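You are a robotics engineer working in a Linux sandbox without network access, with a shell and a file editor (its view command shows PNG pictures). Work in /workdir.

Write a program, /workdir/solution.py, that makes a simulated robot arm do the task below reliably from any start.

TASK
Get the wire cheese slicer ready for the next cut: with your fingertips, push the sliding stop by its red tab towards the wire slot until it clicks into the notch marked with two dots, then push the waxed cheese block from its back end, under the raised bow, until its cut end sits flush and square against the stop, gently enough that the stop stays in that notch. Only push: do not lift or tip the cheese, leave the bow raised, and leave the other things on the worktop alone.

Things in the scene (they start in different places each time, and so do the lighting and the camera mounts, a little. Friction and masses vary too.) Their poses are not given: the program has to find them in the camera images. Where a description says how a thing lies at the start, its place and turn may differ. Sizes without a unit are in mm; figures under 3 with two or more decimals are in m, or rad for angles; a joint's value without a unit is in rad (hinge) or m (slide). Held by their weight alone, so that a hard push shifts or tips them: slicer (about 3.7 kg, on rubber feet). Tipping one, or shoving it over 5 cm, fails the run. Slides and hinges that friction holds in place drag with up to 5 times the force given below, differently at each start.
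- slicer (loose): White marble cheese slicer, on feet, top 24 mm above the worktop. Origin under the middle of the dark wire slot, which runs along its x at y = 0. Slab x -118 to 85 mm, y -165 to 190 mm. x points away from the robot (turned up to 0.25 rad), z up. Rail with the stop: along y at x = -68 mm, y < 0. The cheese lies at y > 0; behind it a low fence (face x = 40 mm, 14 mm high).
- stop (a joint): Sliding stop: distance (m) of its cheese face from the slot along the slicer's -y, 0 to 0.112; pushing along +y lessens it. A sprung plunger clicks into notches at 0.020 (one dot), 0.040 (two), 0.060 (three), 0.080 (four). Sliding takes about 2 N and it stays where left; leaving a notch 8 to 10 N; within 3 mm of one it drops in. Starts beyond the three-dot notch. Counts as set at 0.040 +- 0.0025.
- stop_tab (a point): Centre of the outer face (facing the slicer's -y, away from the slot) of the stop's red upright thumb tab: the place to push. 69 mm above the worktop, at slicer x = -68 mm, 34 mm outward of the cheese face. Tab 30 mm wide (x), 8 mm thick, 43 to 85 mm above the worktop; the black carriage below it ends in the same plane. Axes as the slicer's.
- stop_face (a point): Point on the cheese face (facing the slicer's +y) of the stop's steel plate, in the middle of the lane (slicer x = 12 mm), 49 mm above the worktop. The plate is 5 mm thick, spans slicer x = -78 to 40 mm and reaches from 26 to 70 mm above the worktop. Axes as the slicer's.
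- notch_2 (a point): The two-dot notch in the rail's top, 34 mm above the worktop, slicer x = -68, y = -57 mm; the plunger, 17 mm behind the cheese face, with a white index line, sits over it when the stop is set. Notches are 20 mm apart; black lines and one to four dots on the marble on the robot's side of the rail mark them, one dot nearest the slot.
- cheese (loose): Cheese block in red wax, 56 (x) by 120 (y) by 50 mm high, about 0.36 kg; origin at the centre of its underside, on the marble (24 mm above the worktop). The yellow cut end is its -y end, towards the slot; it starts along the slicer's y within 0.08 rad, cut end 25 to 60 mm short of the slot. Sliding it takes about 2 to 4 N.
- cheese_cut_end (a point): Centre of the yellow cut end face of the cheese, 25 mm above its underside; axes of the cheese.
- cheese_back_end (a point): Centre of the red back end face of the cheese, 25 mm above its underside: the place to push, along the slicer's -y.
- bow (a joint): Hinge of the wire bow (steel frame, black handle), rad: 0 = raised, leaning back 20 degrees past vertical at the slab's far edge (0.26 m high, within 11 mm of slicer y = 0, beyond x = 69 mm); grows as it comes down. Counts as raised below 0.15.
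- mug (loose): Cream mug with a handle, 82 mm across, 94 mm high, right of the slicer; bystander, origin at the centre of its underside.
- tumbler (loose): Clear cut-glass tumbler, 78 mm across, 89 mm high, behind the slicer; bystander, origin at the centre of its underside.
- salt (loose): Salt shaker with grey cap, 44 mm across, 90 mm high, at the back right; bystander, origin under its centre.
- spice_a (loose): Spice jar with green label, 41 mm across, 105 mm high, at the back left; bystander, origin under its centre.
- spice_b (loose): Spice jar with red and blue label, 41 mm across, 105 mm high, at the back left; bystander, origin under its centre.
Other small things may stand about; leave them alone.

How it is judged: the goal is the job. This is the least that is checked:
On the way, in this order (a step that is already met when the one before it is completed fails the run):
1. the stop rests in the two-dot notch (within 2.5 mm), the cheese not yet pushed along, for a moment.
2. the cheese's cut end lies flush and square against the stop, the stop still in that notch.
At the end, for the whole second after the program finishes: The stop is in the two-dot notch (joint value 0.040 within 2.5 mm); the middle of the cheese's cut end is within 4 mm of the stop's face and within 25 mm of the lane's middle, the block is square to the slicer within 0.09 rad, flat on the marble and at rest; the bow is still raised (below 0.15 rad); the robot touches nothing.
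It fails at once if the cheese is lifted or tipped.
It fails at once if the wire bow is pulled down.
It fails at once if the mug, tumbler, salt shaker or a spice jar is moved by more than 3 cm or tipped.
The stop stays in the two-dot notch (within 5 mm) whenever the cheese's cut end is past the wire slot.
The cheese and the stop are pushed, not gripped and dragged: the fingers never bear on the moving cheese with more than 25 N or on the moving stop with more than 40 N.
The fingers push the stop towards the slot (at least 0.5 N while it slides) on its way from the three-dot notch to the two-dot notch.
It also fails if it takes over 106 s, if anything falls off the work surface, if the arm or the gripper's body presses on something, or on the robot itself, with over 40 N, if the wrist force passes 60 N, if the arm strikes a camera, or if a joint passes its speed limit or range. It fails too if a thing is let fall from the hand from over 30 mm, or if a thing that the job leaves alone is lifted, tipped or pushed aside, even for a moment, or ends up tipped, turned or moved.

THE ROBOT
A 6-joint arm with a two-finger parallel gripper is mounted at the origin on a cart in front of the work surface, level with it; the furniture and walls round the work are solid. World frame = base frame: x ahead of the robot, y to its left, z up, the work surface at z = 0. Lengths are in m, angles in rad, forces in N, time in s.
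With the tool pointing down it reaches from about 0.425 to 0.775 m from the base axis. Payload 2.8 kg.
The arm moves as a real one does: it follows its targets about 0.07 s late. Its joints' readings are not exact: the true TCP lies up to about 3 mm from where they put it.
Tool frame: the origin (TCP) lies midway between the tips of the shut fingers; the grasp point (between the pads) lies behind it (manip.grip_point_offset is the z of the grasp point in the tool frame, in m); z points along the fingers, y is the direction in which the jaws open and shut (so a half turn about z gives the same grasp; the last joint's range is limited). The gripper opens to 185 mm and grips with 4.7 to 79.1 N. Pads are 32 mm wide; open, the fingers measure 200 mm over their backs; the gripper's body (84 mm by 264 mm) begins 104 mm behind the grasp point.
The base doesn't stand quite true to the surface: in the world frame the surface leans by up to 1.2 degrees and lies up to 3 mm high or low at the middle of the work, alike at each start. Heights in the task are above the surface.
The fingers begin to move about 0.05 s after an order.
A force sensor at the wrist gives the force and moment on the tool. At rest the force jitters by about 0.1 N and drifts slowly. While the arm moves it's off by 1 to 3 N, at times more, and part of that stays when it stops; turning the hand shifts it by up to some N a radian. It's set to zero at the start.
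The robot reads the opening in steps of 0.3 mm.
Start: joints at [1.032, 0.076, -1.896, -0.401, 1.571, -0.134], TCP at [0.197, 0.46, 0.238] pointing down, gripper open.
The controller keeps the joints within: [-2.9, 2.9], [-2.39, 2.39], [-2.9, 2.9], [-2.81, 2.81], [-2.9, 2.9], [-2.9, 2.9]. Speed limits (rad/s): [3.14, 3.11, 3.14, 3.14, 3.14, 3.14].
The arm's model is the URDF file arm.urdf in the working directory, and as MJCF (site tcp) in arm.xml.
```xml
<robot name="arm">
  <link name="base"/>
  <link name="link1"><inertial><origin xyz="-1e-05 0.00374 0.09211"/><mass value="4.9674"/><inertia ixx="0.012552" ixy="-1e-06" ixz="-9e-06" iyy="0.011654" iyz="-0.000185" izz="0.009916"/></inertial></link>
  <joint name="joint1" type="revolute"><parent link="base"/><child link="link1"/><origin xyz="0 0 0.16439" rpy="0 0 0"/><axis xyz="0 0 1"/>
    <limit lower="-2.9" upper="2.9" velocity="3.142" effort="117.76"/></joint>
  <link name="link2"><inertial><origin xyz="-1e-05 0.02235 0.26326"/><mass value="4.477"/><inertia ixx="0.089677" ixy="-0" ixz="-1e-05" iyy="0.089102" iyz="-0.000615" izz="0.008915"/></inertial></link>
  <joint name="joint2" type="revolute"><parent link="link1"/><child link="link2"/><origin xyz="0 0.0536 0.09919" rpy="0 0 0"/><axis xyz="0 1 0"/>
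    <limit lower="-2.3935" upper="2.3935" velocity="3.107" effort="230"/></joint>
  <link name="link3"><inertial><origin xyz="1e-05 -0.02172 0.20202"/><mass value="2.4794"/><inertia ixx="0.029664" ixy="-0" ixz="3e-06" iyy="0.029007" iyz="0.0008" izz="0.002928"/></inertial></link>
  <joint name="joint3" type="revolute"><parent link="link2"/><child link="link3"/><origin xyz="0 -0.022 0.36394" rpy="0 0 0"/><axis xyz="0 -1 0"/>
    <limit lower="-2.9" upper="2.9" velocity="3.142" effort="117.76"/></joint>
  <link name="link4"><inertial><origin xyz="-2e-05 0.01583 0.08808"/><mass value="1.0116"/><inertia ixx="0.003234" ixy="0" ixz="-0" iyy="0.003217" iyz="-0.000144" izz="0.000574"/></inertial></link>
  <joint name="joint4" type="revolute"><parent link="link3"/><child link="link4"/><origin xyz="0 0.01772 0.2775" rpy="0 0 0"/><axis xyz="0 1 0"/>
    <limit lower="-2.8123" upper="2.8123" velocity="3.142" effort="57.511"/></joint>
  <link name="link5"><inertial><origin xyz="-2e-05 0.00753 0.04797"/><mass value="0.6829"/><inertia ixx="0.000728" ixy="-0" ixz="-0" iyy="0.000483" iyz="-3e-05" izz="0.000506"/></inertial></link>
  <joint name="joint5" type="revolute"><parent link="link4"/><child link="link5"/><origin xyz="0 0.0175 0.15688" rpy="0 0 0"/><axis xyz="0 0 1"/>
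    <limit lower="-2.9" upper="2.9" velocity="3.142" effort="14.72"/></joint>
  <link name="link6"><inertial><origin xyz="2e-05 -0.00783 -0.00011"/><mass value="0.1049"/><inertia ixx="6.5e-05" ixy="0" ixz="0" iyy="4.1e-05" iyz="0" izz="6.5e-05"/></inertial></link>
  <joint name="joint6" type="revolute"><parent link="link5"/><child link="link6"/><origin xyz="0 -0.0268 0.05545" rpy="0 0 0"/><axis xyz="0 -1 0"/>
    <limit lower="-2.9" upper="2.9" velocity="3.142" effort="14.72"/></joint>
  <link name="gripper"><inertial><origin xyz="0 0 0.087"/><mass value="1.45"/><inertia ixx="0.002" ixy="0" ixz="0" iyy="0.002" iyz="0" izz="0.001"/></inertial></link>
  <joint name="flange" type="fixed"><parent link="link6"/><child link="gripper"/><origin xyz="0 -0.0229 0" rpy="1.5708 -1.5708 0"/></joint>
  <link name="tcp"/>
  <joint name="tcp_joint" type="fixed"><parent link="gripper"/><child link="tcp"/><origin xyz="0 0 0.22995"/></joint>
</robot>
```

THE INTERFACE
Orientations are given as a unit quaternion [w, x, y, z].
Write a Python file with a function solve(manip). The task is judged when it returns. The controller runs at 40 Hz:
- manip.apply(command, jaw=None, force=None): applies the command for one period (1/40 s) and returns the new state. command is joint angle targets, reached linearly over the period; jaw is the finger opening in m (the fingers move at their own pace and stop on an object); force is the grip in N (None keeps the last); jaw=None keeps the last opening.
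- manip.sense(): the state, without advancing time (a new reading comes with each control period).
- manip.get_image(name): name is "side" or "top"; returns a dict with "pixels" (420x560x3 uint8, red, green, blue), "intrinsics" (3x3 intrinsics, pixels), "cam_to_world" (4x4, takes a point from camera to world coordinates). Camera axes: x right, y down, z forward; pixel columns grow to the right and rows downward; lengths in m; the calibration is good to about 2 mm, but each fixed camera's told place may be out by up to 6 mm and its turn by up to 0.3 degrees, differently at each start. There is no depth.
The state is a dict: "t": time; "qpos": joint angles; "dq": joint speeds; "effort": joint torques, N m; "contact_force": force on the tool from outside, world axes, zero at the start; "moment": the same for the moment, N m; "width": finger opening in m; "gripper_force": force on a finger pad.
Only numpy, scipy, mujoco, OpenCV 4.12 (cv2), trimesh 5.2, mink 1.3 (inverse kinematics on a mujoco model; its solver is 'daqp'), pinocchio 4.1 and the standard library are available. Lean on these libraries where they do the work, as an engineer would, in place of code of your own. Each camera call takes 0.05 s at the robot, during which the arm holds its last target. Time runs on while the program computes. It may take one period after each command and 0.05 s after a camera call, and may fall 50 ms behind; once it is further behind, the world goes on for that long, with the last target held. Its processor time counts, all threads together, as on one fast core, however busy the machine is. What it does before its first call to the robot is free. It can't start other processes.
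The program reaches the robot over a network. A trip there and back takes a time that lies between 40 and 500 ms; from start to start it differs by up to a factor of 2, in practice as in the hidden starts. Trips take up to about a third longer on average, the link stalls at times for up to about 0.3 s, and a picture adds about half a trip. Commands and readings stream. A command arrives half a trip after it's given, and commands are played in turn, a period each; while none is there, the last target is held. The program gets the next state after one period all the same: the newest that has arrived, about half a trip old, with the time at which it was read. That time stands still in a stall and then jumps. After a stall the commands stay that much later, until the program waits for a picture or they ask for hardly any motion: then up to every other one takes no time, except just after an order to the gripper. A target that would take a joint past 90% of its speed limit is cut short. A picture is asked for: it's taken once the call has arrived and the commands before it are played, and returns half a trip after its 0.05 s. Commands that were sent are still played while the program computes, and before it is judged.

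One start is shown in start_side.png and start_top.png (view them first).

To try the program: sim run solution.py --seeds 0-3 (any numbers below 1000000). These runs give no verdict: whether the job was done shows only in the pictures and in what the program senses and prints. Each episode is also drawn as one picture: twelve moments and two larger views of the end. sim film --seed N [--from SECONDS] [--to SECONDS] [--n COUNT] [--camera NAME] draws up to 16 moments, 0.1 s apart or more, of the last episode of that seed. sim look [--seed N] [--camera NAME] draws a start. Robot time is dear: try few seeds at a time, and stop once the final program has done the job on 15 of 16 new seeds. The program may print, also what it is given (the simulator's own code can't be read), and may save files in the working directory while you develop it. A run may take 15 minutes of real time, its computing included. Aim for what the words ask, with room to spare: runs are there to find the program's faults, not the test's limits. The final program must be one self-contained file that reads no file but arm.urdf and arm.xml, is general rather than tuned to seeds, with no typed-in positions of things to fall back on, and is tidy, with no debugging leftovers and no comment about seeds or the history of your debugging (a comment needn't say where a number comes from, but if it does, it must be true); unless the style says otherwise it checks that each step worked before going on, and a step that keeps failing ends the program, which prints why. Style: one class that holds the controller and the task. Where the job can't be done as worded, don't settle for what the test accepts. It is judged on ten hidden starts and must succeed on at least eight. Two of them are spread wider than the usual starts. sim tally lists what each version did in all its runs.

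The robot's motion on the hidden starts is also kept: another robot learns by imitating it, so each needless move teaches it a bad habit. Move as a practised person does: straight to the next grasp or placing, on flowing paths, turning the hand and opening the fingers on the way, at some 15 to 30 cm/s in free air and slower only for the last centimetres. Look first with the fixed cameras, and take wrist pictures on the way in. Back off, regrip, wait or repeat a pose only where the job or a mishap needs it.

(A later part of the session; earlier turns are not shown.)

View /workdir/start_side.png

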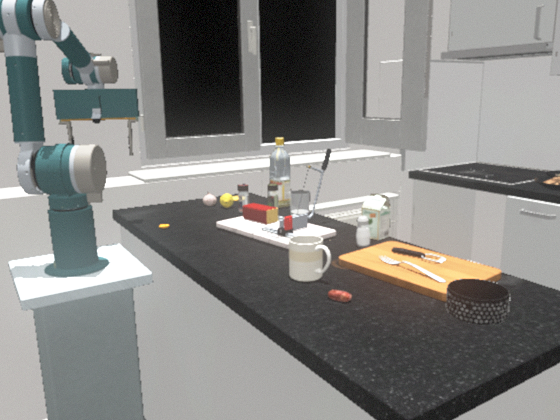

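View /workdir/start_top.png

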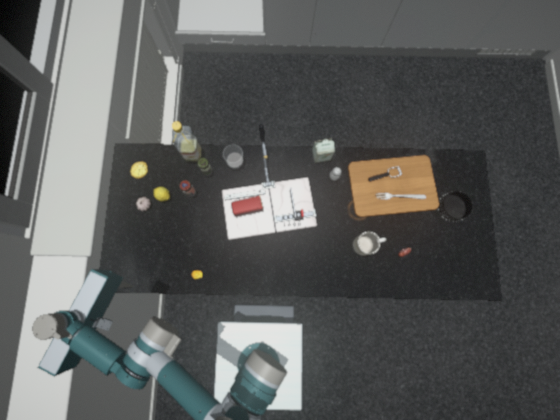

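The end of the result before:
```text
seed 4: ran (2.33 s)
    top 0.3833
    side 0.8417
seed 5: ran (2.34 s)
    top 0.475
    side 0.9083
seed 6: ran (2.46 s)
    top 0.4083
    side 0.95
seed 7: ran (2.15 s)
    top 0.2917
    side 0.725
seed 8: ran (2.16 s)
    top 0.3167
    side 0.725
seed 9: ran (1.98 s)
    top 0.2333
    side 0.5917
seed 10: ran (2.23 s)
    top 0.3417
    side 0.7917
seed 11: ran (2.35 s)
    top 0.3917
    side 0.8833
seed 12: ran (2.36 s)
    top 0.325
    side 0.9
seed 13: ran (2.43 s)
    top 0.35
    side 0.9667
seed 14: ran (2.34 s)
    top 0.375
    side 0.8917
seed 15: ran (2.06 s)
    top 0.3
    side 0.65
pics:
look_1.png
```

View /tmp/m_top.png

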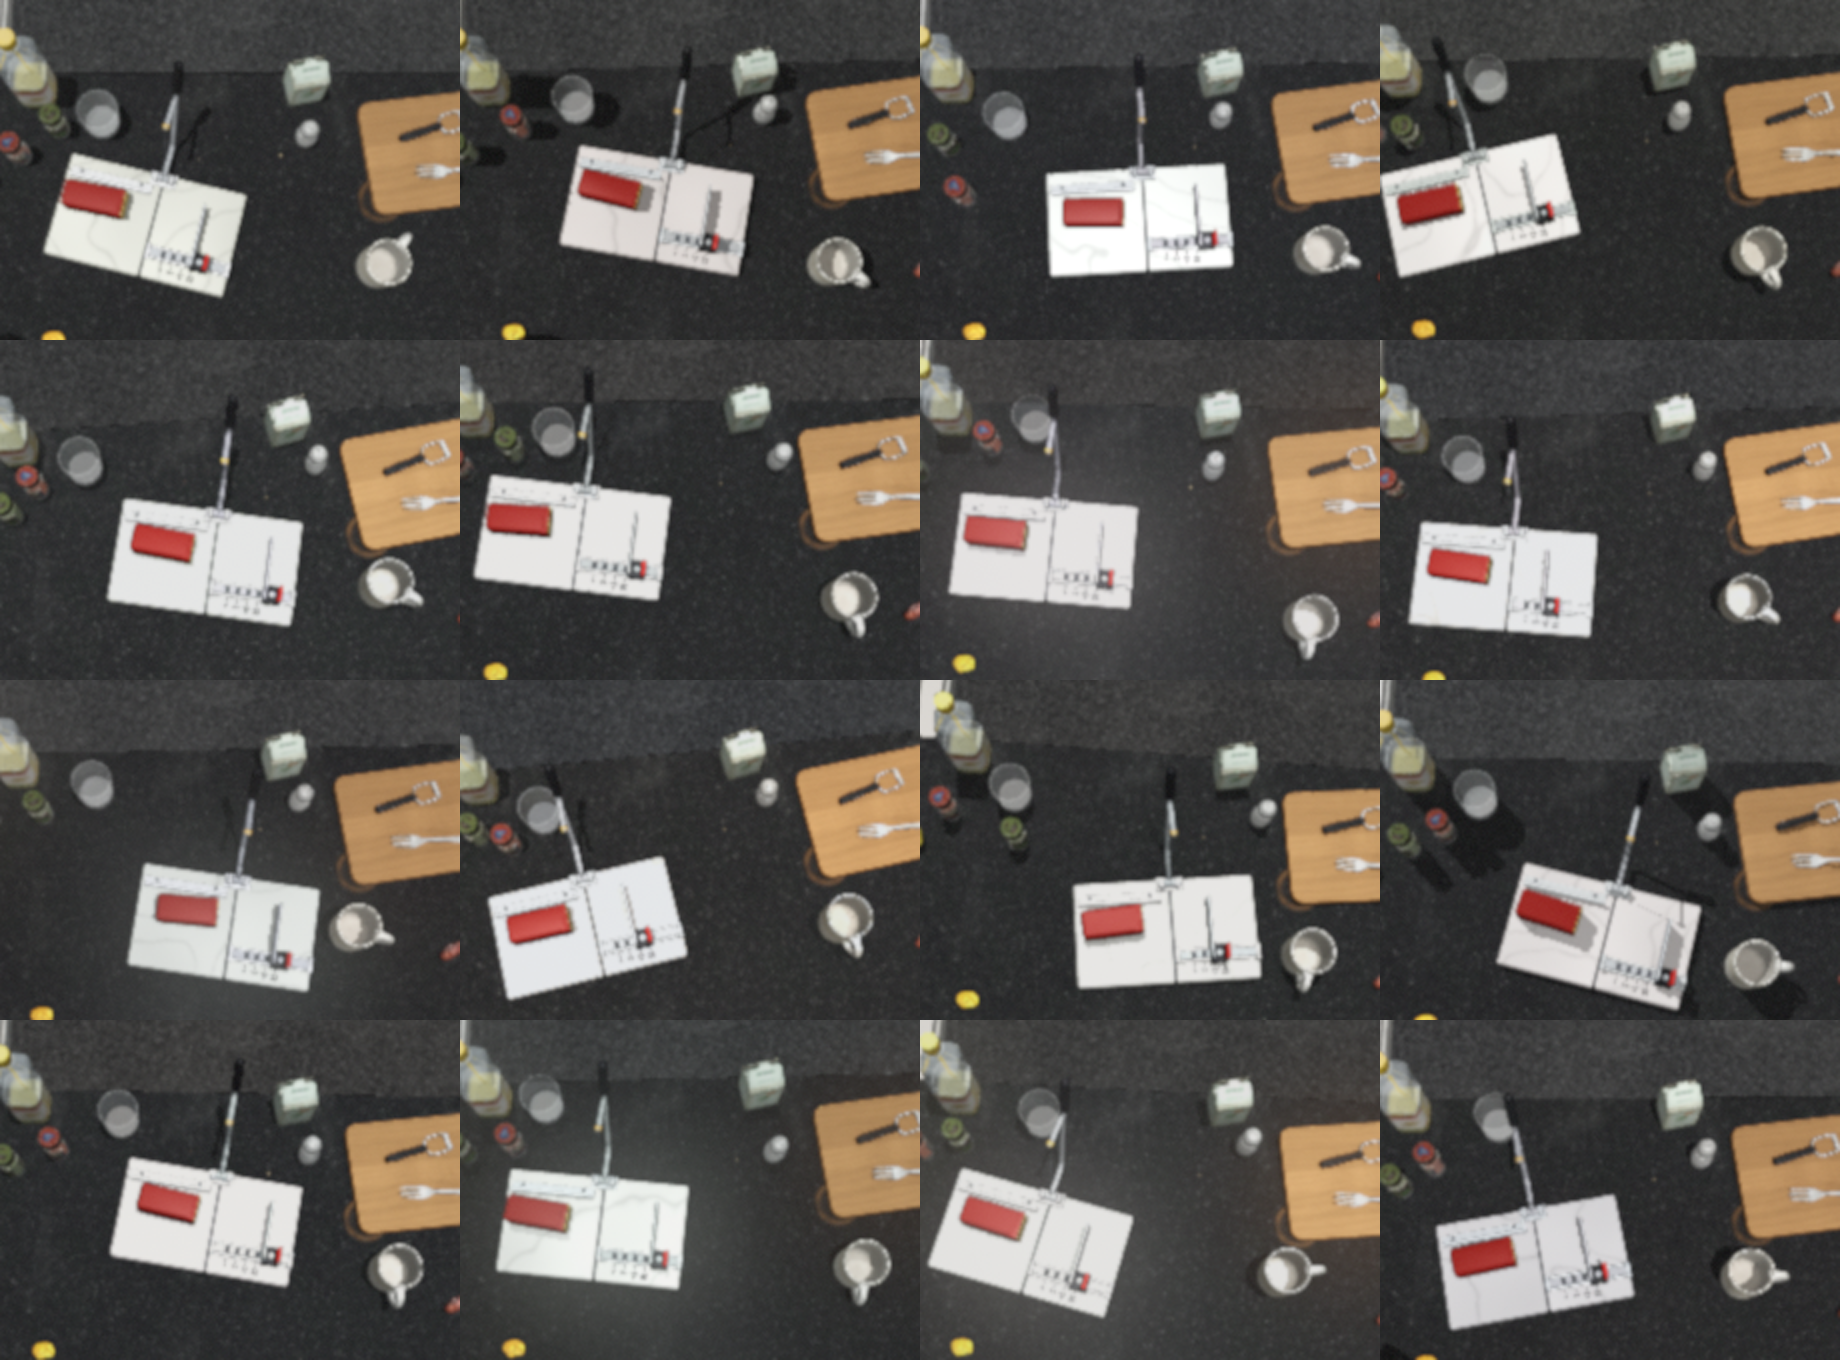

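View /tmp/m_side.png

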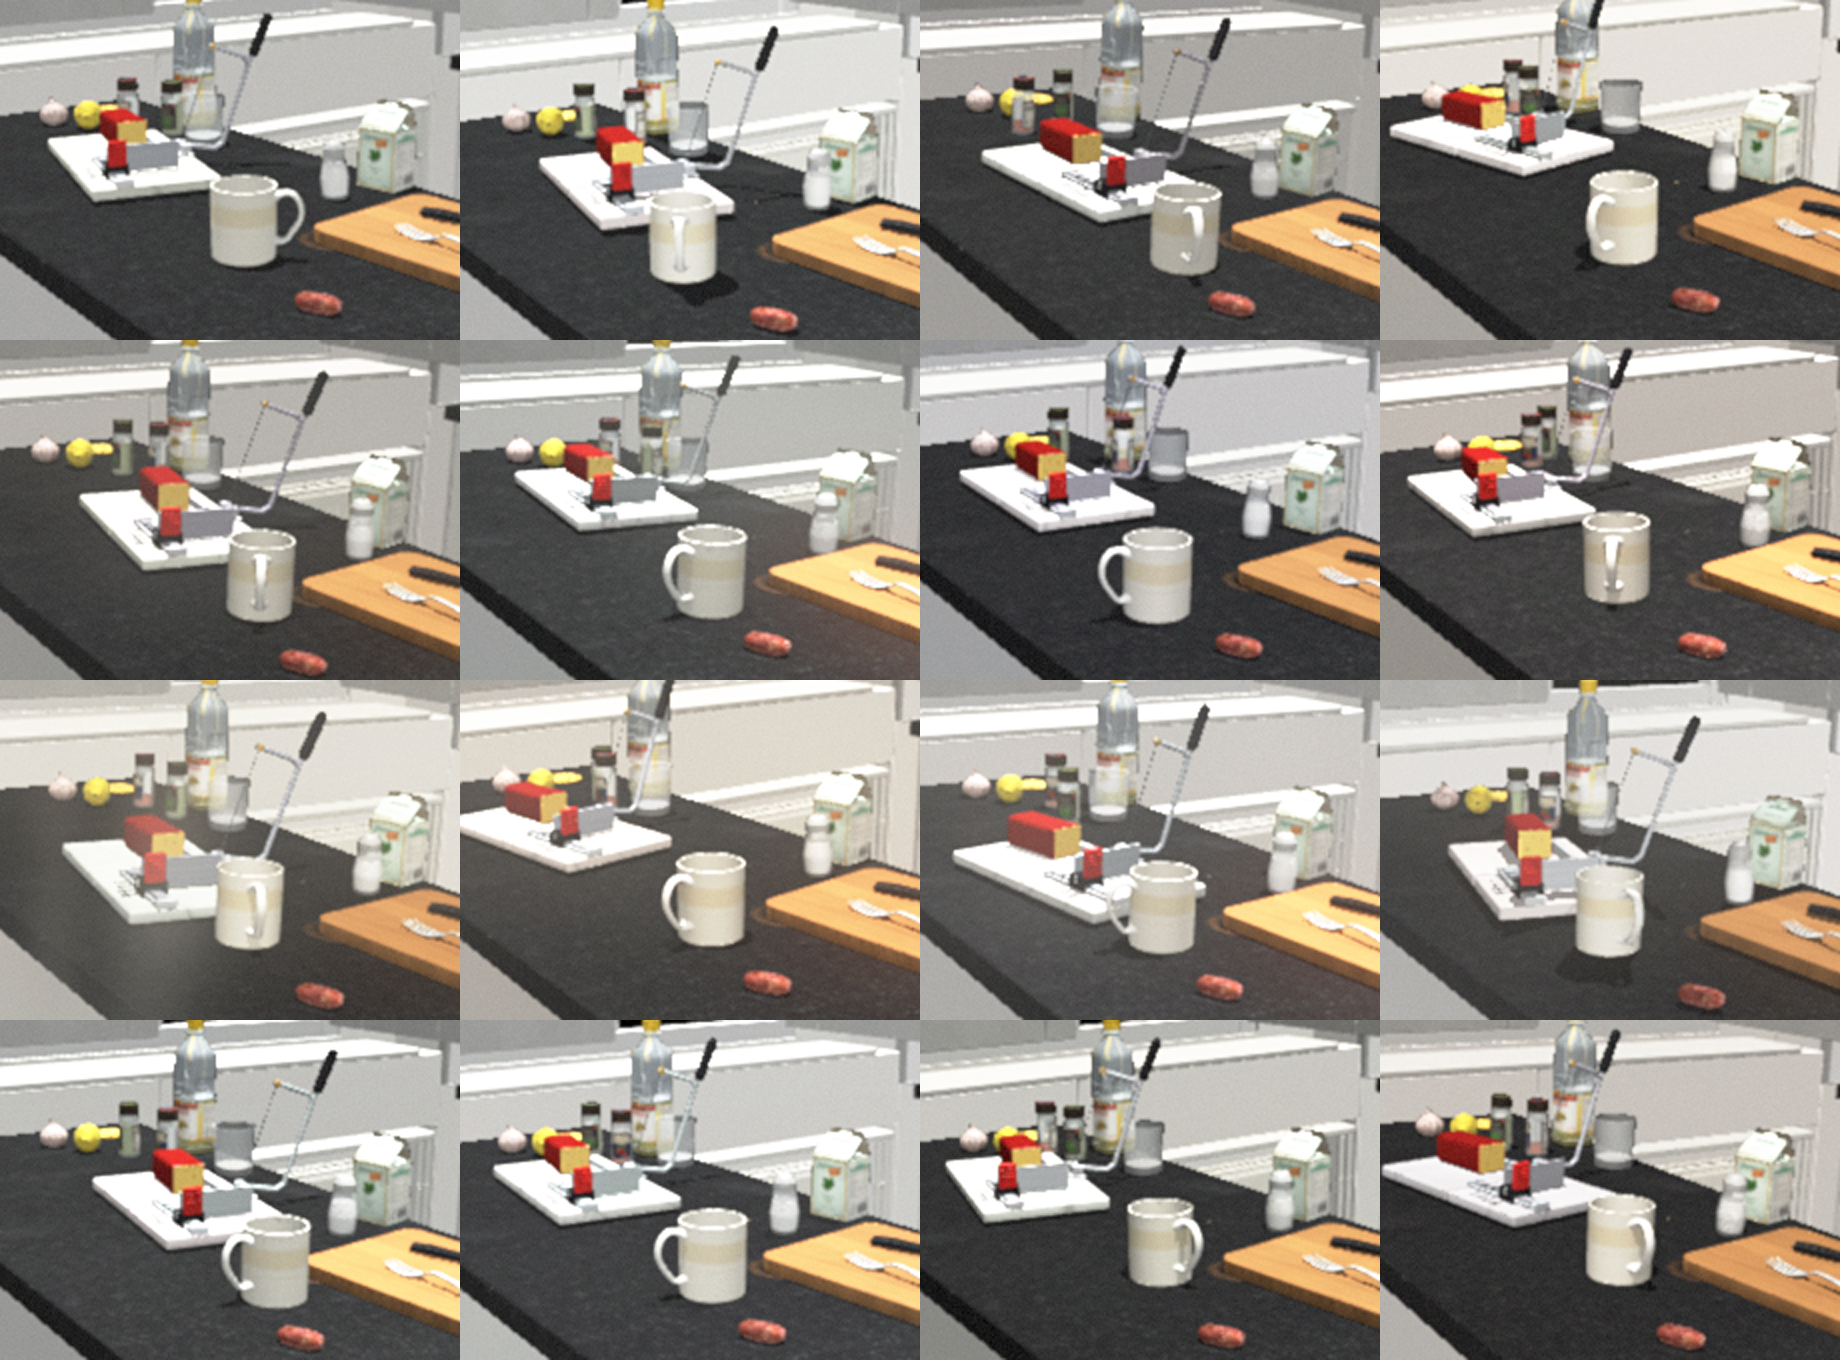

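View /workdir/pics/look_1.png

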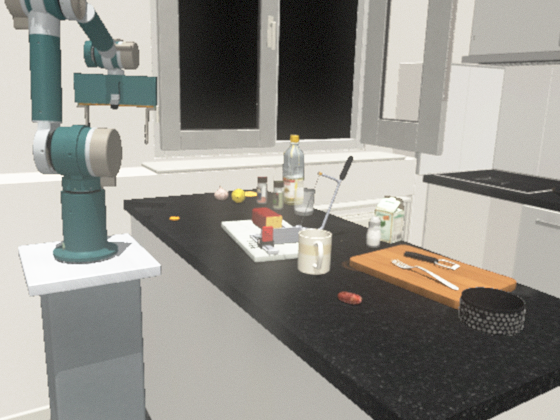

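```bash
cd /workdir; cat > /tmp/z.py <<'E'
import pickle,glob,cv2,numpy as np, mujoco
fs=sorted(glob.glob('/workdir/data/c*.pkl'))
ims=[]
for f in [fs[i] for i in (0,1,2,8,11,13)]:
    d=pickle.load(open(f,'rb'))['top']; im=d['pixels']
    r=(im[...,0].astype(int)-im[...,1]>70)&(im[...,1]<100)
    n,l,st,c=cv2.connectedComponentsWithStats(r.astype(np.uint8)); k=1+st[1:,4].argmax(); u,v=c[k].astype(int)
    ims.append(cv2.resize(im[v-30:v+55,u-30:u+85,::-1],None,fx=6,fy=6,interpolation=cv2.INTER_NEAREST))
cv2.imwrite('/tmp/z.png',np.vstack([np.hstack(ims[:3]),np.hstack(ims[3:])]))
m=mujoco.MjModel.from_xml_path('arm.xml');d=mujoco.MjData(m);d.qpos[:]=[1.032, 0.076, -1.896, -0.401, 1.571, -0.134];mujoco.mj_forward(m,d);print(d.site_xpos,d.site_xmat.reshape(3,3))
d=pickle.load(open(fs[0],'rb'))['side']['pixels']
cv2.imwrite('/tmp/g.png',cv2.resize(d[40:170,30:170,::-1],None,fx=7,fy=7,interpolation=cv2.INTER_CUBIC))
E
python /tmp/z.py
```

View /tmp/z.png

View /tmp/g.png

```text
[[0.19677289 0.45950454 0.23840505]] [[ 3.93834927e-01  9.19181141e-01 -2.82699907e-04]
 [ 9.19181168e-01 -3.93834959e-01 -6.88661754e-05]
 [-1.74637596e-04 -2.32730526e-04 -9.99999958e-01]]
```

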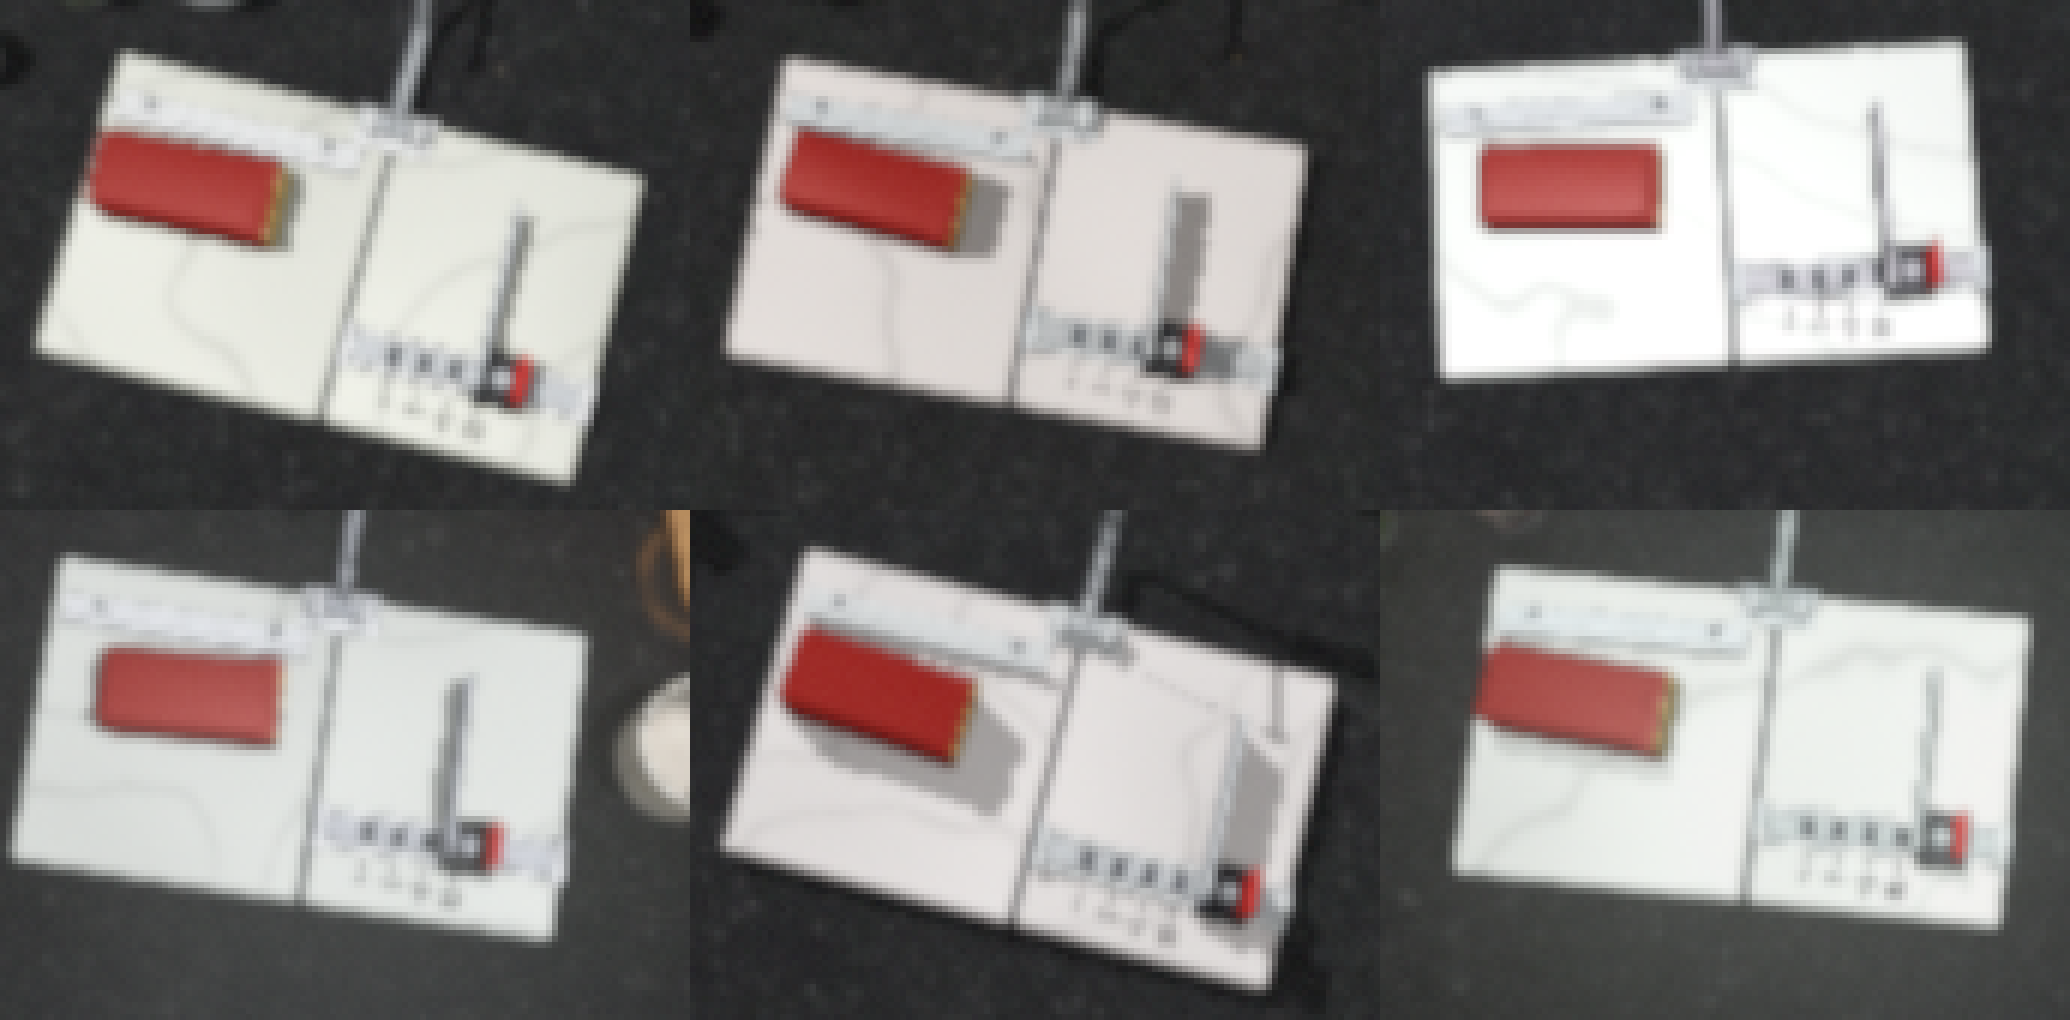

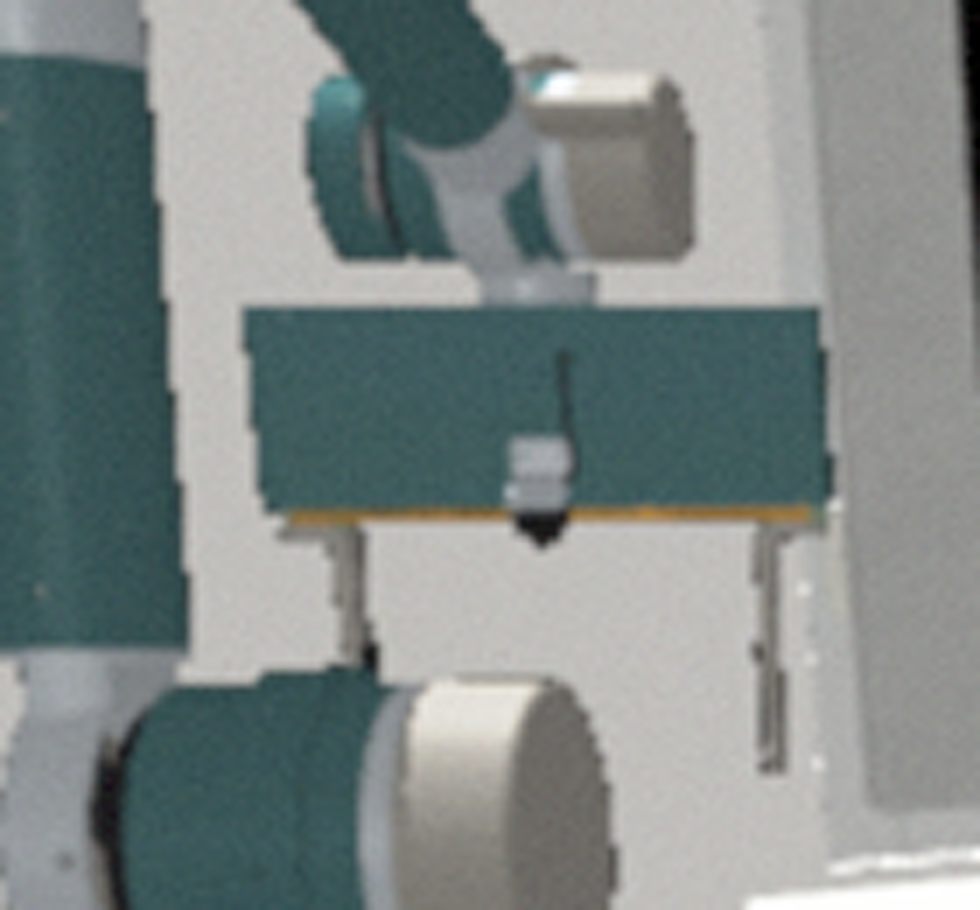

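```bash
cd /workdir; cat > perc.py <<'E'
import itertools
import cv2
import numpy as np
from scipy.ndimage import map_coordinates
from scipy.optimize import least_squares
SLAB_X=(-0.118,0.085); SLAB_Y=(-0.165,0.190); MARBLE_Z=0.024
RAIL_X=-0.068; TAB_OUT=0.034; TAB_Z=(0.043,0.085)
CHEESE=np.array([0.056,0.120,0.050])
class Failed(Exception): pass
def place(pose, pts):
    c,s=np.cos(pose[2]),np.sin(pose[2])
    return np.asarray(pts,float)@np.array([[c,s,0],[-s,c,0],[0,0,1]])+[pose[0],pose[1],0]
def local(pose, pts):
    return place((0,0,-pose[2]),np.asarray(pts,float)-[pose[0],pose[1],0])
def box(xs,ys,zs): return np.array(list(itertools.product(xs,ys,zs)))
def project(view,pts):
    T=view['cam_to_world']; p=(pts-T[:3,3])@T[:3,:3]@view['intrinsics'].T
    return p[...,:2]/p[...,2:]
def backproject(view,px,z):
    T=view['cam_to_world']; px=np.atleast_2d(px)
    r=np.c_[px,np.ones(len(px))]@np.linalg.inv(view['intrinsics']).T@T[:3,:3].T
    return T[:3,3]+r*((z-T[2,3])/r[:,2:])
def sample(view,img,pts):
    px=project(view,pts); return map_coordinates(img,[px[...,1],px[...,0]],order=1,mode='nearest')
def redness(view):
    r,g,b=view['pixels'].astype(np.float32).transpose(2,0,1)
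    return np.clip(r-g-np.abs(g-b),0,None)
def rough_slab(view):
    grey=view['pixels'].min(axis=2)
    red=redness(view)>40
    best=None
    for level in (150,120,180,90,210):
        mask=cv2.morphologyEx(((grey>level)|red).astype(np.uint8),cv2.MORPH_CLOSE,np.ones((3,3)))
        for c in cv2.findContours(mask,cv2.RETR_EXTERNAL,cv2.CHAIN_APPROX_NONE)[0]:
            if len(c)<100: continue
            m=np.zeros_like(mask); cv2.drawContours(m,[c],0,1,-1)
            m=cv2.morphologyEx(m,cv2.MORPH_OPEN,cv2.getStructuringElement(cv2.MORPH_ELLIPSE,(9,9)))
            for c2 in cv2.findContours(m,cv2.RETR_EXTERNAL,cv2.CHAIN_APPROX_NONE)[0]:
                xy=backproject(view,c2[:,0],MARBLE_Z)[:,:2]
                centre,size,ang=cv2.minAreaRect(np.float32(xy*1e3))
                if size[0]>size[1]: size,ang=size[::-1],ang+90
                err=np.abs(np.array(size)/1e3-[np.ptp(SLAB_X),np.ptp(SLAB_Y)]).max()
                if err<0.02 and red[m>0].sum()>100:
                    yaw=np.radians((ang+90)%180-90)
                    o=place((centre[0]/1e3,centre[1]/1e3,yaw),[-np.mean(SLAB_X),-np.mean(SLAB_Y),0])
                    return np.array([o[0],o[1],yaw])
    raise Failed('no slab')
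def fit_slab(view,pose):
    grey=view['pixels'].astype(np.float32).mean(axis=2)
    across=np.linspace(-0.012,0.012,49)
    xs=np.linspace(SLAB_X[0]+.01,SLAB_X[1]-.01,40); ys=np.linspace(SLAB_Y[0]+.01,SLAB_Y[1]-.01,70)
    lines=[(np.c_[np.full_like(ys,x),ys],0,x,sg) for x,sg in zip(SLAB_X,(-1,1))]+[(np.c_[xs,np.full_like(xs,y)],1,y,sg) for y,sg in zip(SLAB_Y,(-1,1))]+[(np.c_[xs[:-5],0*xs[:-5]],1,0.,0)]
    for _ in range(2):
        found=[]
        for base,ax,val,sg in lines:
            p=np.repeat(np.c_[base,np.full(len(base),MARBLE_Z)][:,None],len(across),1); p[...,ax]+=across*(sg or 1)
            prof=sample(view,grey,place(pose,p))
            if sg:
                hi,lo=prof[:,:6].mean(1),prof[:,-6:].mean(1)
                ok=(hi-lo)>0.8*np.median(hi-lo)
                off=sg*0.024*(((prof-lo[:,None])/np.maximum(hi-lo,1)[:,None]).mean(1)-.5)
            else:
                w=np.clip(np.median(prof,1,keepdims=True)-prof-5,0,None)
                ok=w.max(1)>10; off=(w@across)/np.maximum(w.sum(1),1)
            q=p[:,len(across)//2].copy(); q[:,ax]+=off
            found.append(place(pose,q[ok]))
        def res(v):
            return np.concatenate([local(v,f)[:,ax]-val-sg*v[3+ax] for f,(b,ax,val,sg) in zip(found,lines)])
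        r=least_squares(res,[*pose,0,0],loss='cauchy',f_scale=7e-4,x_scale=[1,1,8,1,1]); pose=r.x[:3]
    return pose,r.x[3:],[np.median(local(pose,f)[:,ax]-val) for f,(b,ax,val,sg) in zip(found,lines)]
def fit_red_box(view,corners,guess,pad=4):
    pass
if __name__=='__main__':
    import glob,pickle,time
    for f in sorted(glob.glob('data/c*.pkl')):
        d=pickle.load(open(f,'rb')); t=time.time(); p0=rough_slab(d['top']); p,b,e=fit_slab(d['top'],p0)
        print(np.round(p,4),np.round((p-p0)*1e3,1),np.round(b*1e3,1),np.round(np.array(e)*1e3,1),round(time.time()-t,3))
E
python perc.py
```

```text
[ 0.5649  0.0607 -0.2463] [-0.6  1.  -2.6] [1.4 1. ] [-1.4  1.4 -1.1  0.9  0.1] 0.044
[ 0.5776 -0.0505 -0.2058] [-1.2  1.2 -1.7] [1.6 1.4] [-1.6  1.5 -1.5  1.3  0.1] 0.038
[ 0.5567 -0.0897  0.043 ] [-1.1  0.1  0.4] [1.6 1.3] [-1.6  1.5 -1.2  1.3 -0.2] 0.038
[0.5782 0.1414 0.2239] [-1.1 -0.6 -4.5] [1.4 0.7] [-1.3  1.4 -0.6  0.8 -0.3] 0.044
[ 0.5729 -0.0756 -0.2151] [-2.2  1.  -0.8] [1.1 0.4] [-1.2  1.1 -0.4  0.5 -0.1] 0.041
[ 0.5983  0.0883 -0.1352] [-1.8  0.1 -0.5] [1.7 1.1] [-1.8  1.8 -1.   1.1 -0.2] 0.044
[ 0.5668  0.0853 -0.0595] [-1.5 -0.4  0.2] [1.5 1.1] [-1.5  1.5 -1.   1.1 -0.1] 0.045
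[ 0.5327  0.0931 -0.1111] [-1.8 -0.4  0.3] [1.  0.3] [-1.   1.  -0.2  0.3 -0.2] 0.038
[ 0.502  -0.1238 -0.1775] [-1.2  1.  -4.9] [0.7 0.3] [-0.7  0.7 -0.3  0.3 -0.1] 0.037
[0.532  0.089  0.1425] [-2.2  0.  -3.6] [1.7 1.2] [-1.7  1.7 -1.2  1.2 -0. ] 0.042
[ 0.5142 -0.1341  0.1361] [-1.2  0.5 -0.3] [1.2 0.9] [-1.2  1.2 -0.8  0.9 -0.1] 0.043
[ 0.5039 -0.0949 -0.2346] [-1.2  0.2  0.7] [1.  0.7] [-1.   1.  -0.7  0.6  0.1] 0.041
[ 0.6    -0.077  -0.1649] [-2.4  1.1 -0.4] [1.6 1. ] [-1.6  1.6 -0.9  1.1 -0.3] 0.046
[ 0.574   0.0831 -0.1216] [-2.9  0.4  0.4] [1.1 0.9] [-1.1  1.1 -0.9  1.  -0.1] 0.041
[ 0.5469  0.1205 -0.227 ] [-1.9 -0.   1. ] [1.1 1. ] [-1.1  1.  -1.   1.1 -0.1] 0.04
[0.5376 0.0436 0.1835] [-1.3  0.8 -1.8] [1.4 0.9] [-1.4  1.5 -0.9  0.7  0.2] 0.042
```

```bash
cd /workdir; python - <<'E'
s=open('perc.py').read()
s=s[:s.index('def fit_red_box')]+'''
from scipy.special import ndtr
FACES={'-x':(0,1,3,2),'+x':(4,6,7,5),'-y':(0,4,5,1),'+y':(2,3,7,6),'+z':(1,5,7,3)}
def coverage(px,quad,blur):
    """Blurred coverage of pixels by a quad; zero when it faces away."""
    e=np.roll(quad,-1,0)-quad
    n=np.c_[e[:,1],-e[:,0]]/np.linalg.norm(e,axis=1)[:,None]
    if (quad.mean(0)-quad[0])@n[0]<=0: return np.zeros(len(px))
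    c=ndtr((px@n.T-(quad*n).sum(1))/blur)
    return np.clip(c[:,0]+c[:,2]-1,0,1)*np.clip(c[:,1]+c[:,3]-1,0,1)
def cheese_box(pose): return place(pose,box((-.028,.028),(-.06,.06),(MARBLE_Z,MARBLE_Z+.05)))
def tab_box(slab,s,dx=0): return place(slab,box(RAIL_X+dx+np.array([-.015,.015]),-s-TAB_OUT+np.array([0,.008]),TAB_Z))
def window(view,pts,pad):
    p=project(view,pts); lo=np.maximum(np.floor(p.min(0)-pad),0).astype(int); hi=np.minimum(np.ceil(p.max(0)+pad),view['pixels'].shape[1::-1]).astype(int)
    return np.mgrid[lo[0]:hi[0],lo[1]:hi[1]].reshape(2,-1).T
def paint(view,px,corners,shades,blur=0.8):
    uv=project(view,corners)
    return sum(w*coverage(px,uv[list(FACES[f])],blur) for f,w in shades.items())
def fit_red(view,red,model,guess,shades,scale):
    px=window(view,model(guess),5); obs=red[px[:,1],px[:,0]]
    def res(v):
        m=paint(view,px,model(v),shades); return m*(m@obs)/(m@m+1e-9)-obs
    r=least_squares(res,guess,x_scale=scale,diff_step=None,max_nfev=20,xtol=1e-4,ftol=1e-4)
    return r.x,1-2*r.cost/(obs@obs+1e-9)
def blob(view,red,slab,z,xs,ys):
    v,u=np.nonzero(red>35); p=local(slab,backproject(view,np.c_[u,v],z))
    k=(p[:,0]>xs[0])&(p[:,0]<xs[1])&(p[:,1]>ys[0])&(p[:,1]<ys[1])
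    return np.median(p[k],0),k.sum()
SH={'+z':1,'-x':.55,'+x':.55,'+y':.55}
def find_cheese(view,slab):
    red=redness(view); c,n=blob(view,red,slab,.07,(-.06,.07),(-.05,.21))
    return fit_red(view,red,lambda v:place(slab,cheese_box(v)),[c[0],c[1],0],SH,[1,1,15])
def find_stop(view,slab):
    red=redness(view); c,n=blob(view,red,slab,.08,(-.1,-.04),(-.17,-.02))
    return fit_red(view,red,lambda v:tab_box(slab,*v),[-c[1]-.03,0],{**SH,'-y':.55},[1,1])
def side_shift(view,slab,cheese,s):
    red=redness(view)
    cb,tb=place(slab,cheese_box(cheese)),tab_box(slab,s)
    px=window(view,np.r_[cb,tb],3); w,h=np.ptp(px,axis=0)+1; lo=px.min(0)
    tab=paint(view,px,tb,dict.fromkeys(FACES,1))
    t=(paint(view,px,cb,{'+z':1,'-x':.55,'+x':.55})*(1-tab)+.9*tab).reshape(w,h).T
    R=14
    sc=cv2.matchTemplate(red[lo[1]-R:lo[1]+h+R,lo[0]-R:lo[0]+w+R],np.float32(t),cv2.TM_CCOEFF_NORMED)
    sc=cv2.resize(sc,None,fx=5,fy=5,interpolation=cv2.INTER_CUBIC)
    _,m,_,loc=cv2.minMaxLoc(sc); sh=(np.array(loc)+.5)/5-.5-R
    T=view['cam_to_world']; depth=(np.r_[cb,tb].mean(0)-T[:3,3])@T[:3,2]
    return sh*depth/view['intrinsics'][0,0],m
if __name__=='__main__':
    import glob,pickle,time
    np.set_printoptions(suppress=True,linewidth=200)
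    ims=[]
    for f in sorted(glob.glob('data/c*.pkl')):
        d=pickle.load(open(f,'rb')); t=time.time(); p0=rough_slab(d['top']); p,b,e=fit_slab(d['top'],p0)
        c,q=find_cheese(d['top'],p); s,q2=find_stop(d['top'],p); sh,m=side_shift(d['side'],p,c,s[0])
        print(np.round(p,3),np.round(c*1e3,1),round(q,3),np.round(s*1e3,1),round(q2,3),np.round(sh*1e3,1),round(m,2),round(time.time()-t,3))
        row=[]
        for n in ('top','side'):
            v=d[n]; o=project(v,place(p,[0,0,.04])).astype(int)-[60,40]
            im=cv2.resize(v['pixels'][o[1]:o[1]+80,o[0]:o[0]+120,::-1],None,fx=4,fy=4,interpolation=cv2.INTER_CUBIC)
            for B in (place(p,cheese_box(c)),tab_box(p,s[0]),place(p,box(SLAB_X,SLAB_Y,(.024,.024)))):
                uv=(project(v,B)-o+.5)*4-.5
                for F in FACES.values(): cv2.polylines(im,[np.int32(uv[list(F)].round())],True,(0,200,0),1)
            row.append(im)
        ims.append(np.hstack(row))
    cv2.imwrite('/tmp/z.png',np.vstack([np.hstack(ims[i:i+2]) for i in range(0,8,2)]))
'''
open('perc.py','w').write(s)
E
python perc.py
```

View /tmp/z.png

```text
[ 0.565  0.061 -0.246] [  1.4 117.2  33.6] 0.922 [90.8 -2.3] 0.945 [-4.6  5.3] 0.95 0.089
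[ 0.578 -0.051 -0.206] [ -0.6 109.8 -77.2] 0.932 [80.  -2.1] 0.957 [-5.6 -4.3] 0.95 0.073
[ 0.557 -0.09   0.043] [ -4.7  99.7 -58. ] 0.906 [97.3 -2.2] 0.854 [0.6 4.8] 0.93 0.075
[0.578 0.141 0.224] [ -3.2  99.2 -26.1] 0.92 [88.9 -2.4] 0.934 [14.2  6.1] 0.92 0.075
[ 0.573 -0.076 -0.215] [ -0.1  97.  -61.4] 0.922 [102.8  -1.5] 0.909 [6.7 2.4] 0.93 0.068
[ 0.598  0.088 -0.135] [ -3.1 115.1  49.5] 0.923 [100.9  -2. ] 0.935 [-7.4  0.7] 0.92 0.073
[ 0.567  0.085 -0.06 ] [  3.1 106.2 -30.5] 0.943 [95.4 -1.4] 0.965 [ 1.3 -2. ] 0.92 0.072
[ 0.533  0.093 -0.111] [ -4.7  96.8 -86.6] 0.92 [67.9 -1.3] 0.948 [-2.6 -2.6] 0.93 0.074
[ 0.502 -0.124 -0.178] [-1.  89.5 65. ] 0.92 [84.3 -1.4] 0.909 [-2.3 -1.1] 0.94 0.075
[0.532 0.089 0.143] [  2.1  97.5 -23.8] 0.935 [70.9 -1.4] 0.946 [5.2 5.8] 0.92 0.073
[ 0.514 -0.134  0.136] [  0.7 116.9  75. ] 0.942 [67.1 -1.8] 0.886 [-10.5   3.5] 0.92 0.062
[ 0.504 -0.095 -0.235] [ -3.6 117.  -72.7] 0.937 [106.7  -0.9] 0.952 [ 4.7 -4.1] 0.95 0.055
[ 0.6   -0.077 -0.165] [ -2.7  92.4 -77.9] 0.929 [104.5  -1.8] 0.903 [-5.5  3.1] 0.94 0.052
[ 0.574  0.083 -0.122] [  -4.9  119.1 -101.4] 0.919 [105.8  -2.3] 0.917 [-4.   3.3] 0.92 0.063
[ 0.547  0.121 -0.227] [  0.2  89.  -43. ] 0.927 [86.  -1.5] 0.955 [2. 6.] 0.94 0.057
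[0.538 0.044 0.184] [ -0.3 103.4  31.6] 0.938 [85.7 -1. ] 0.951 [1.9 6.3] 0.93 0.053
```

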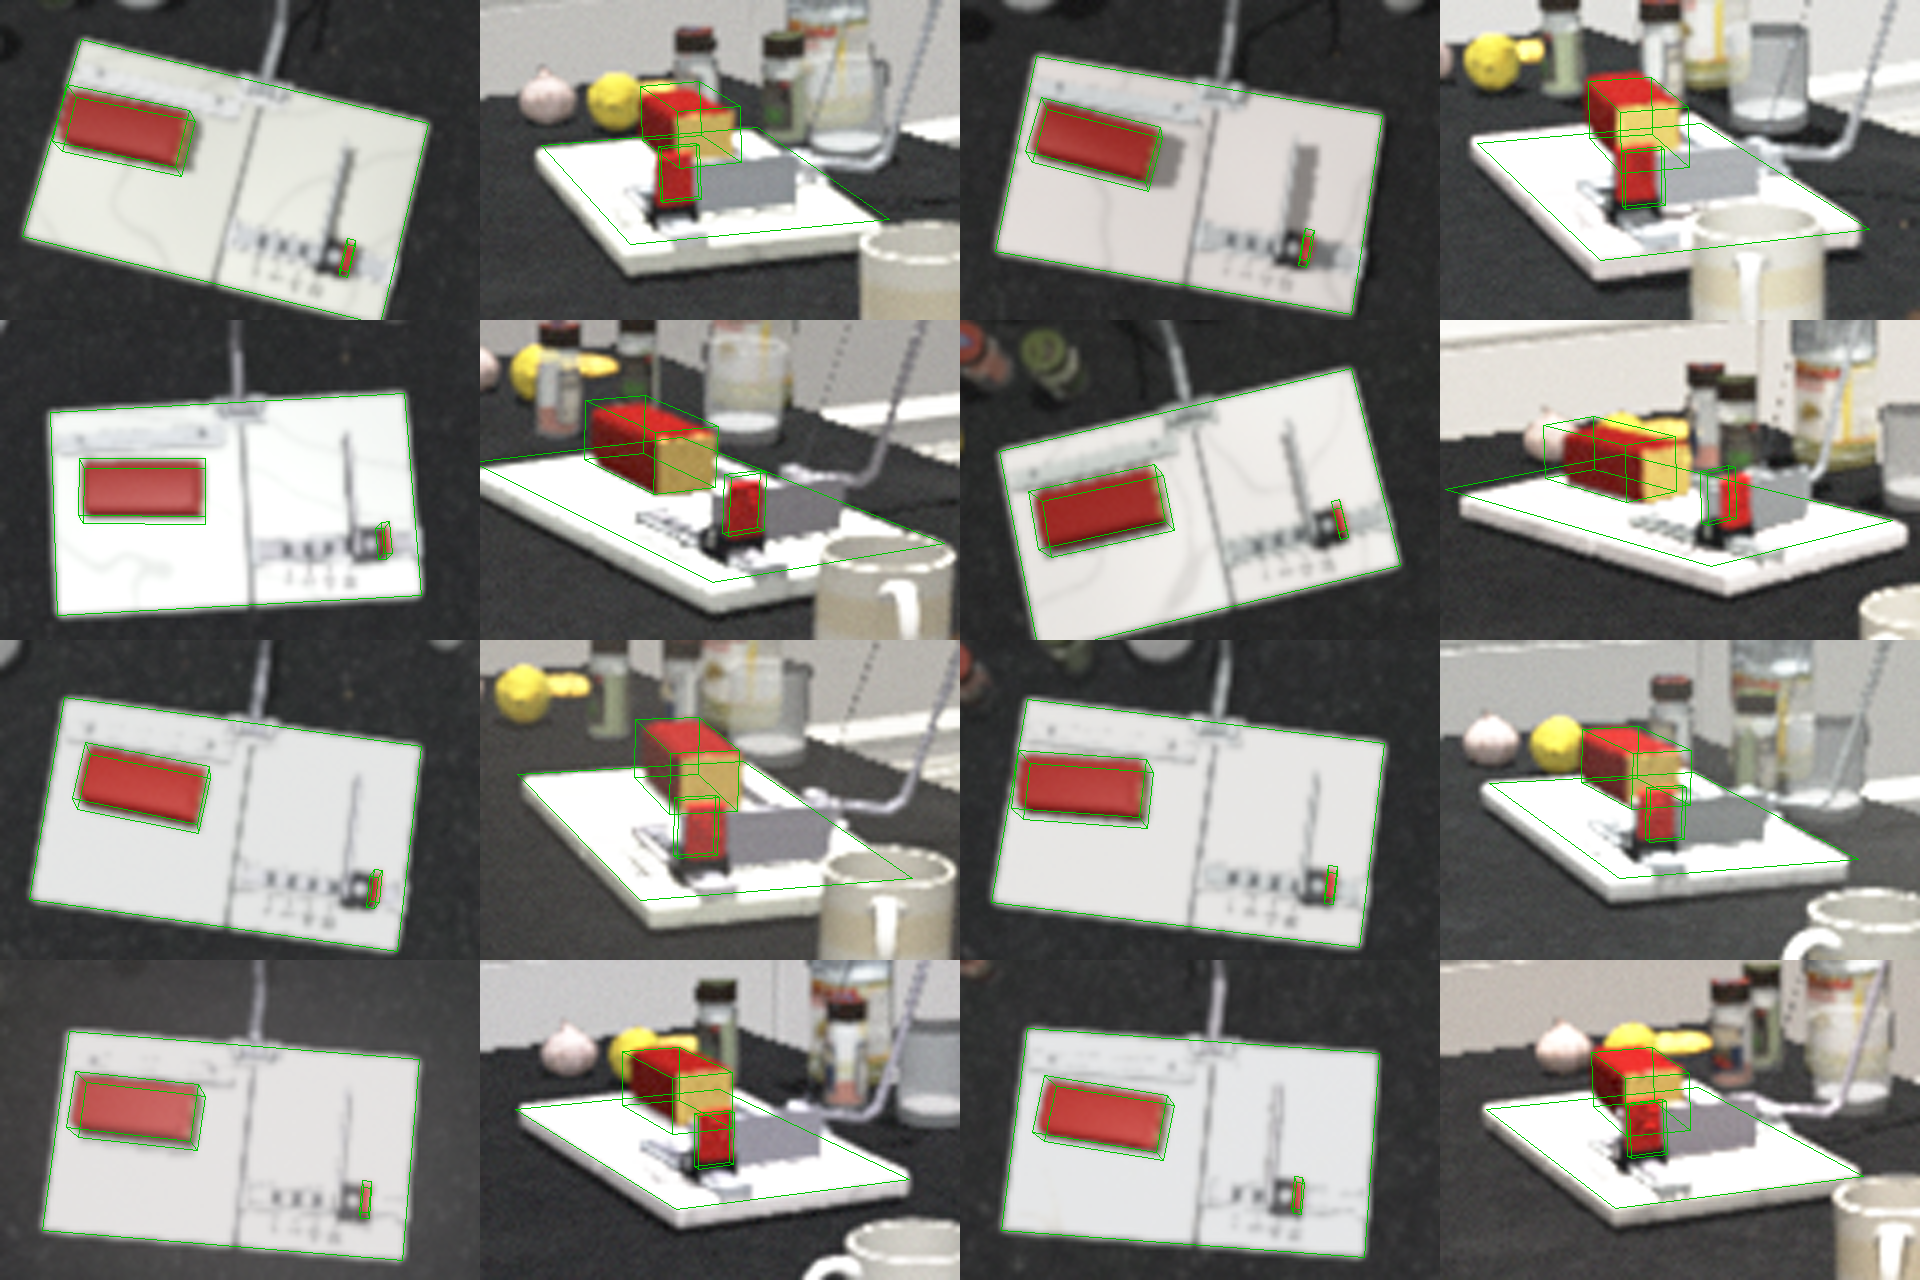

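```bash
cd /workdir; python - <<'E'
s=open('perc.py').read()
s=s.replace("r,g,b=view['pixels'].astype(np.float32).transpose(2,0,1)","r,g,b=lin(view).transpose(2,0,1)")
s=s.replace("def redness","def lin(view): return (255*(np.arange(256,dtype=np.float32)/255)**2.2)[view['pixels']]\ndef redness")
s=s.replace("grey=view['pixels'].astype(np.float32).mean(axis=2)","grey=lin(view).mean(axis=2)")
s=s.replace("SH={'+z':1,'-x':.55,'+x':.55,'+y':.55}","SH={'+z':1,'-x':.35,'+x':.35,'+y':.35}").replace("'-y':.55","'-y':.35").replace("'-x':.55,'+x':.55","'-x':.35,'+x':.35").replace('red>35','red>25').replace("redness(view)>40","redness(view)>25")
s=s.replace("print(np.round(p,3),","print(np.round(p,3),np.round(b*1e3,1),")
open('perc.py','w').write(s)
E
python perc.py
```

```text
[ 0.565  0.061 -0.246] [-0.  -0.4] [  1.5 116.5  41. ] 0.942 [90.9 -1.5] 0.961 [-4.6  5.3] 0.94 0.089
[ 0.578 -0.051 -0.206] [ 0.1 -0.1] [ -0.5 110.2 -61.1] 0.954 [80.3 -1.2] 0.968 [-6.8 -4.3] 0.95 0.058
[ 0.557 -0.09   0.043] [ 0.  -0.2] [ -4.5  99.7 -56. ] 0.922 [97.8 -1.6] 0.912 [-1.2  5.4] 0.89 0.08
[0.578 0.141 0.224] [-0.2 -0.8] [ -2.4  99.1 -14.3] 0.946 [89.9 -1.3] 0.961 [12.8  6.1] 0.92 0.082
[ 0.573 -0.076 -0.215] [-0.2 -1. ] [  0.2  97.1 -52.7] 0.936 [103.5  -0.8] 0.948 [5.5 2.4] 0.92 0.063
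[ 0.598  0.088 -0.135] [ 0.3 -0.3] [ -2.5 115.   57.6] 0.94 [101.3  -1.2] 0.954 [-8.1  0.7] 0.89 0.061
[ 0.567  0.085 -0.06 ] [ 0.4 -0.1] [  3.2 106.3 -24.8] 0.951 [95.8 -0.7] 0.976 [ 1.3 -2.7] 0.91 0.065
[ 0.533  0.093 -0.111] [-0.4 -1.1] [ -4.6  96.7 -77.3] 0.937 [68.5 -0.6] 0.971 [-3.3 -2.6] 0.89 0.073
[ 0.502 -0.124 -0.177] [-0.5 -1. ] [-1.1 89.  64.7] 0.935 [84.9 -1.2] 0.933 [-3.4 -1.1] 0.94 0.08
[0.532 0.089 0.143] [ 0.3 -0.2] [  2.1  97.6 -17. ] 0.942 [71.4 -0.8] 0.961 [5.2 5.8] 0.92 0.078
[ 0.514 -0.134  0.136] [-0.3 -0.6] [  1.1 116.8  70.4] 0.939 [67.7 -1.3] 0.922 [-12.3   4.1] 0.9 0.078
[ 0.504 -0.095 -0.235] [-0.6 -0.7] [ -2.9 117.2 -59.3] 0.959 [107.1  -0.2] 0.964 [ 4.7 -4.1] 0.94 0.066
[ 0.6   -0.077 -0.165] [ 0.1 -0.5] [ -2.   92.2 -67.7] 0.938 [105.3  -1. ] 0.948 [-6.7  3.1] 0.88 0.065
[ 0.574  0.083 -0.122] [-0.1 -0.3] [ -4.9 118.2 -90.2] 0.932 [106.1  -1.8] 0.939 [-4.6  2.7] 0.92 0.069
[ 0.547  0.12  -0.227] [ 0. -0.] [  0.3  88.9 -33.3] 0.94 [86.5 -0.9] 0.973 [2.  5.4] 0.91 0.068
[0.538 0.044 0.184] [-0.  -0.5] [ -0.6 103.2  36.6] 0.96 [86.6 -0.5] 0.969 [1.3 6.9] 0.92 0.068
```

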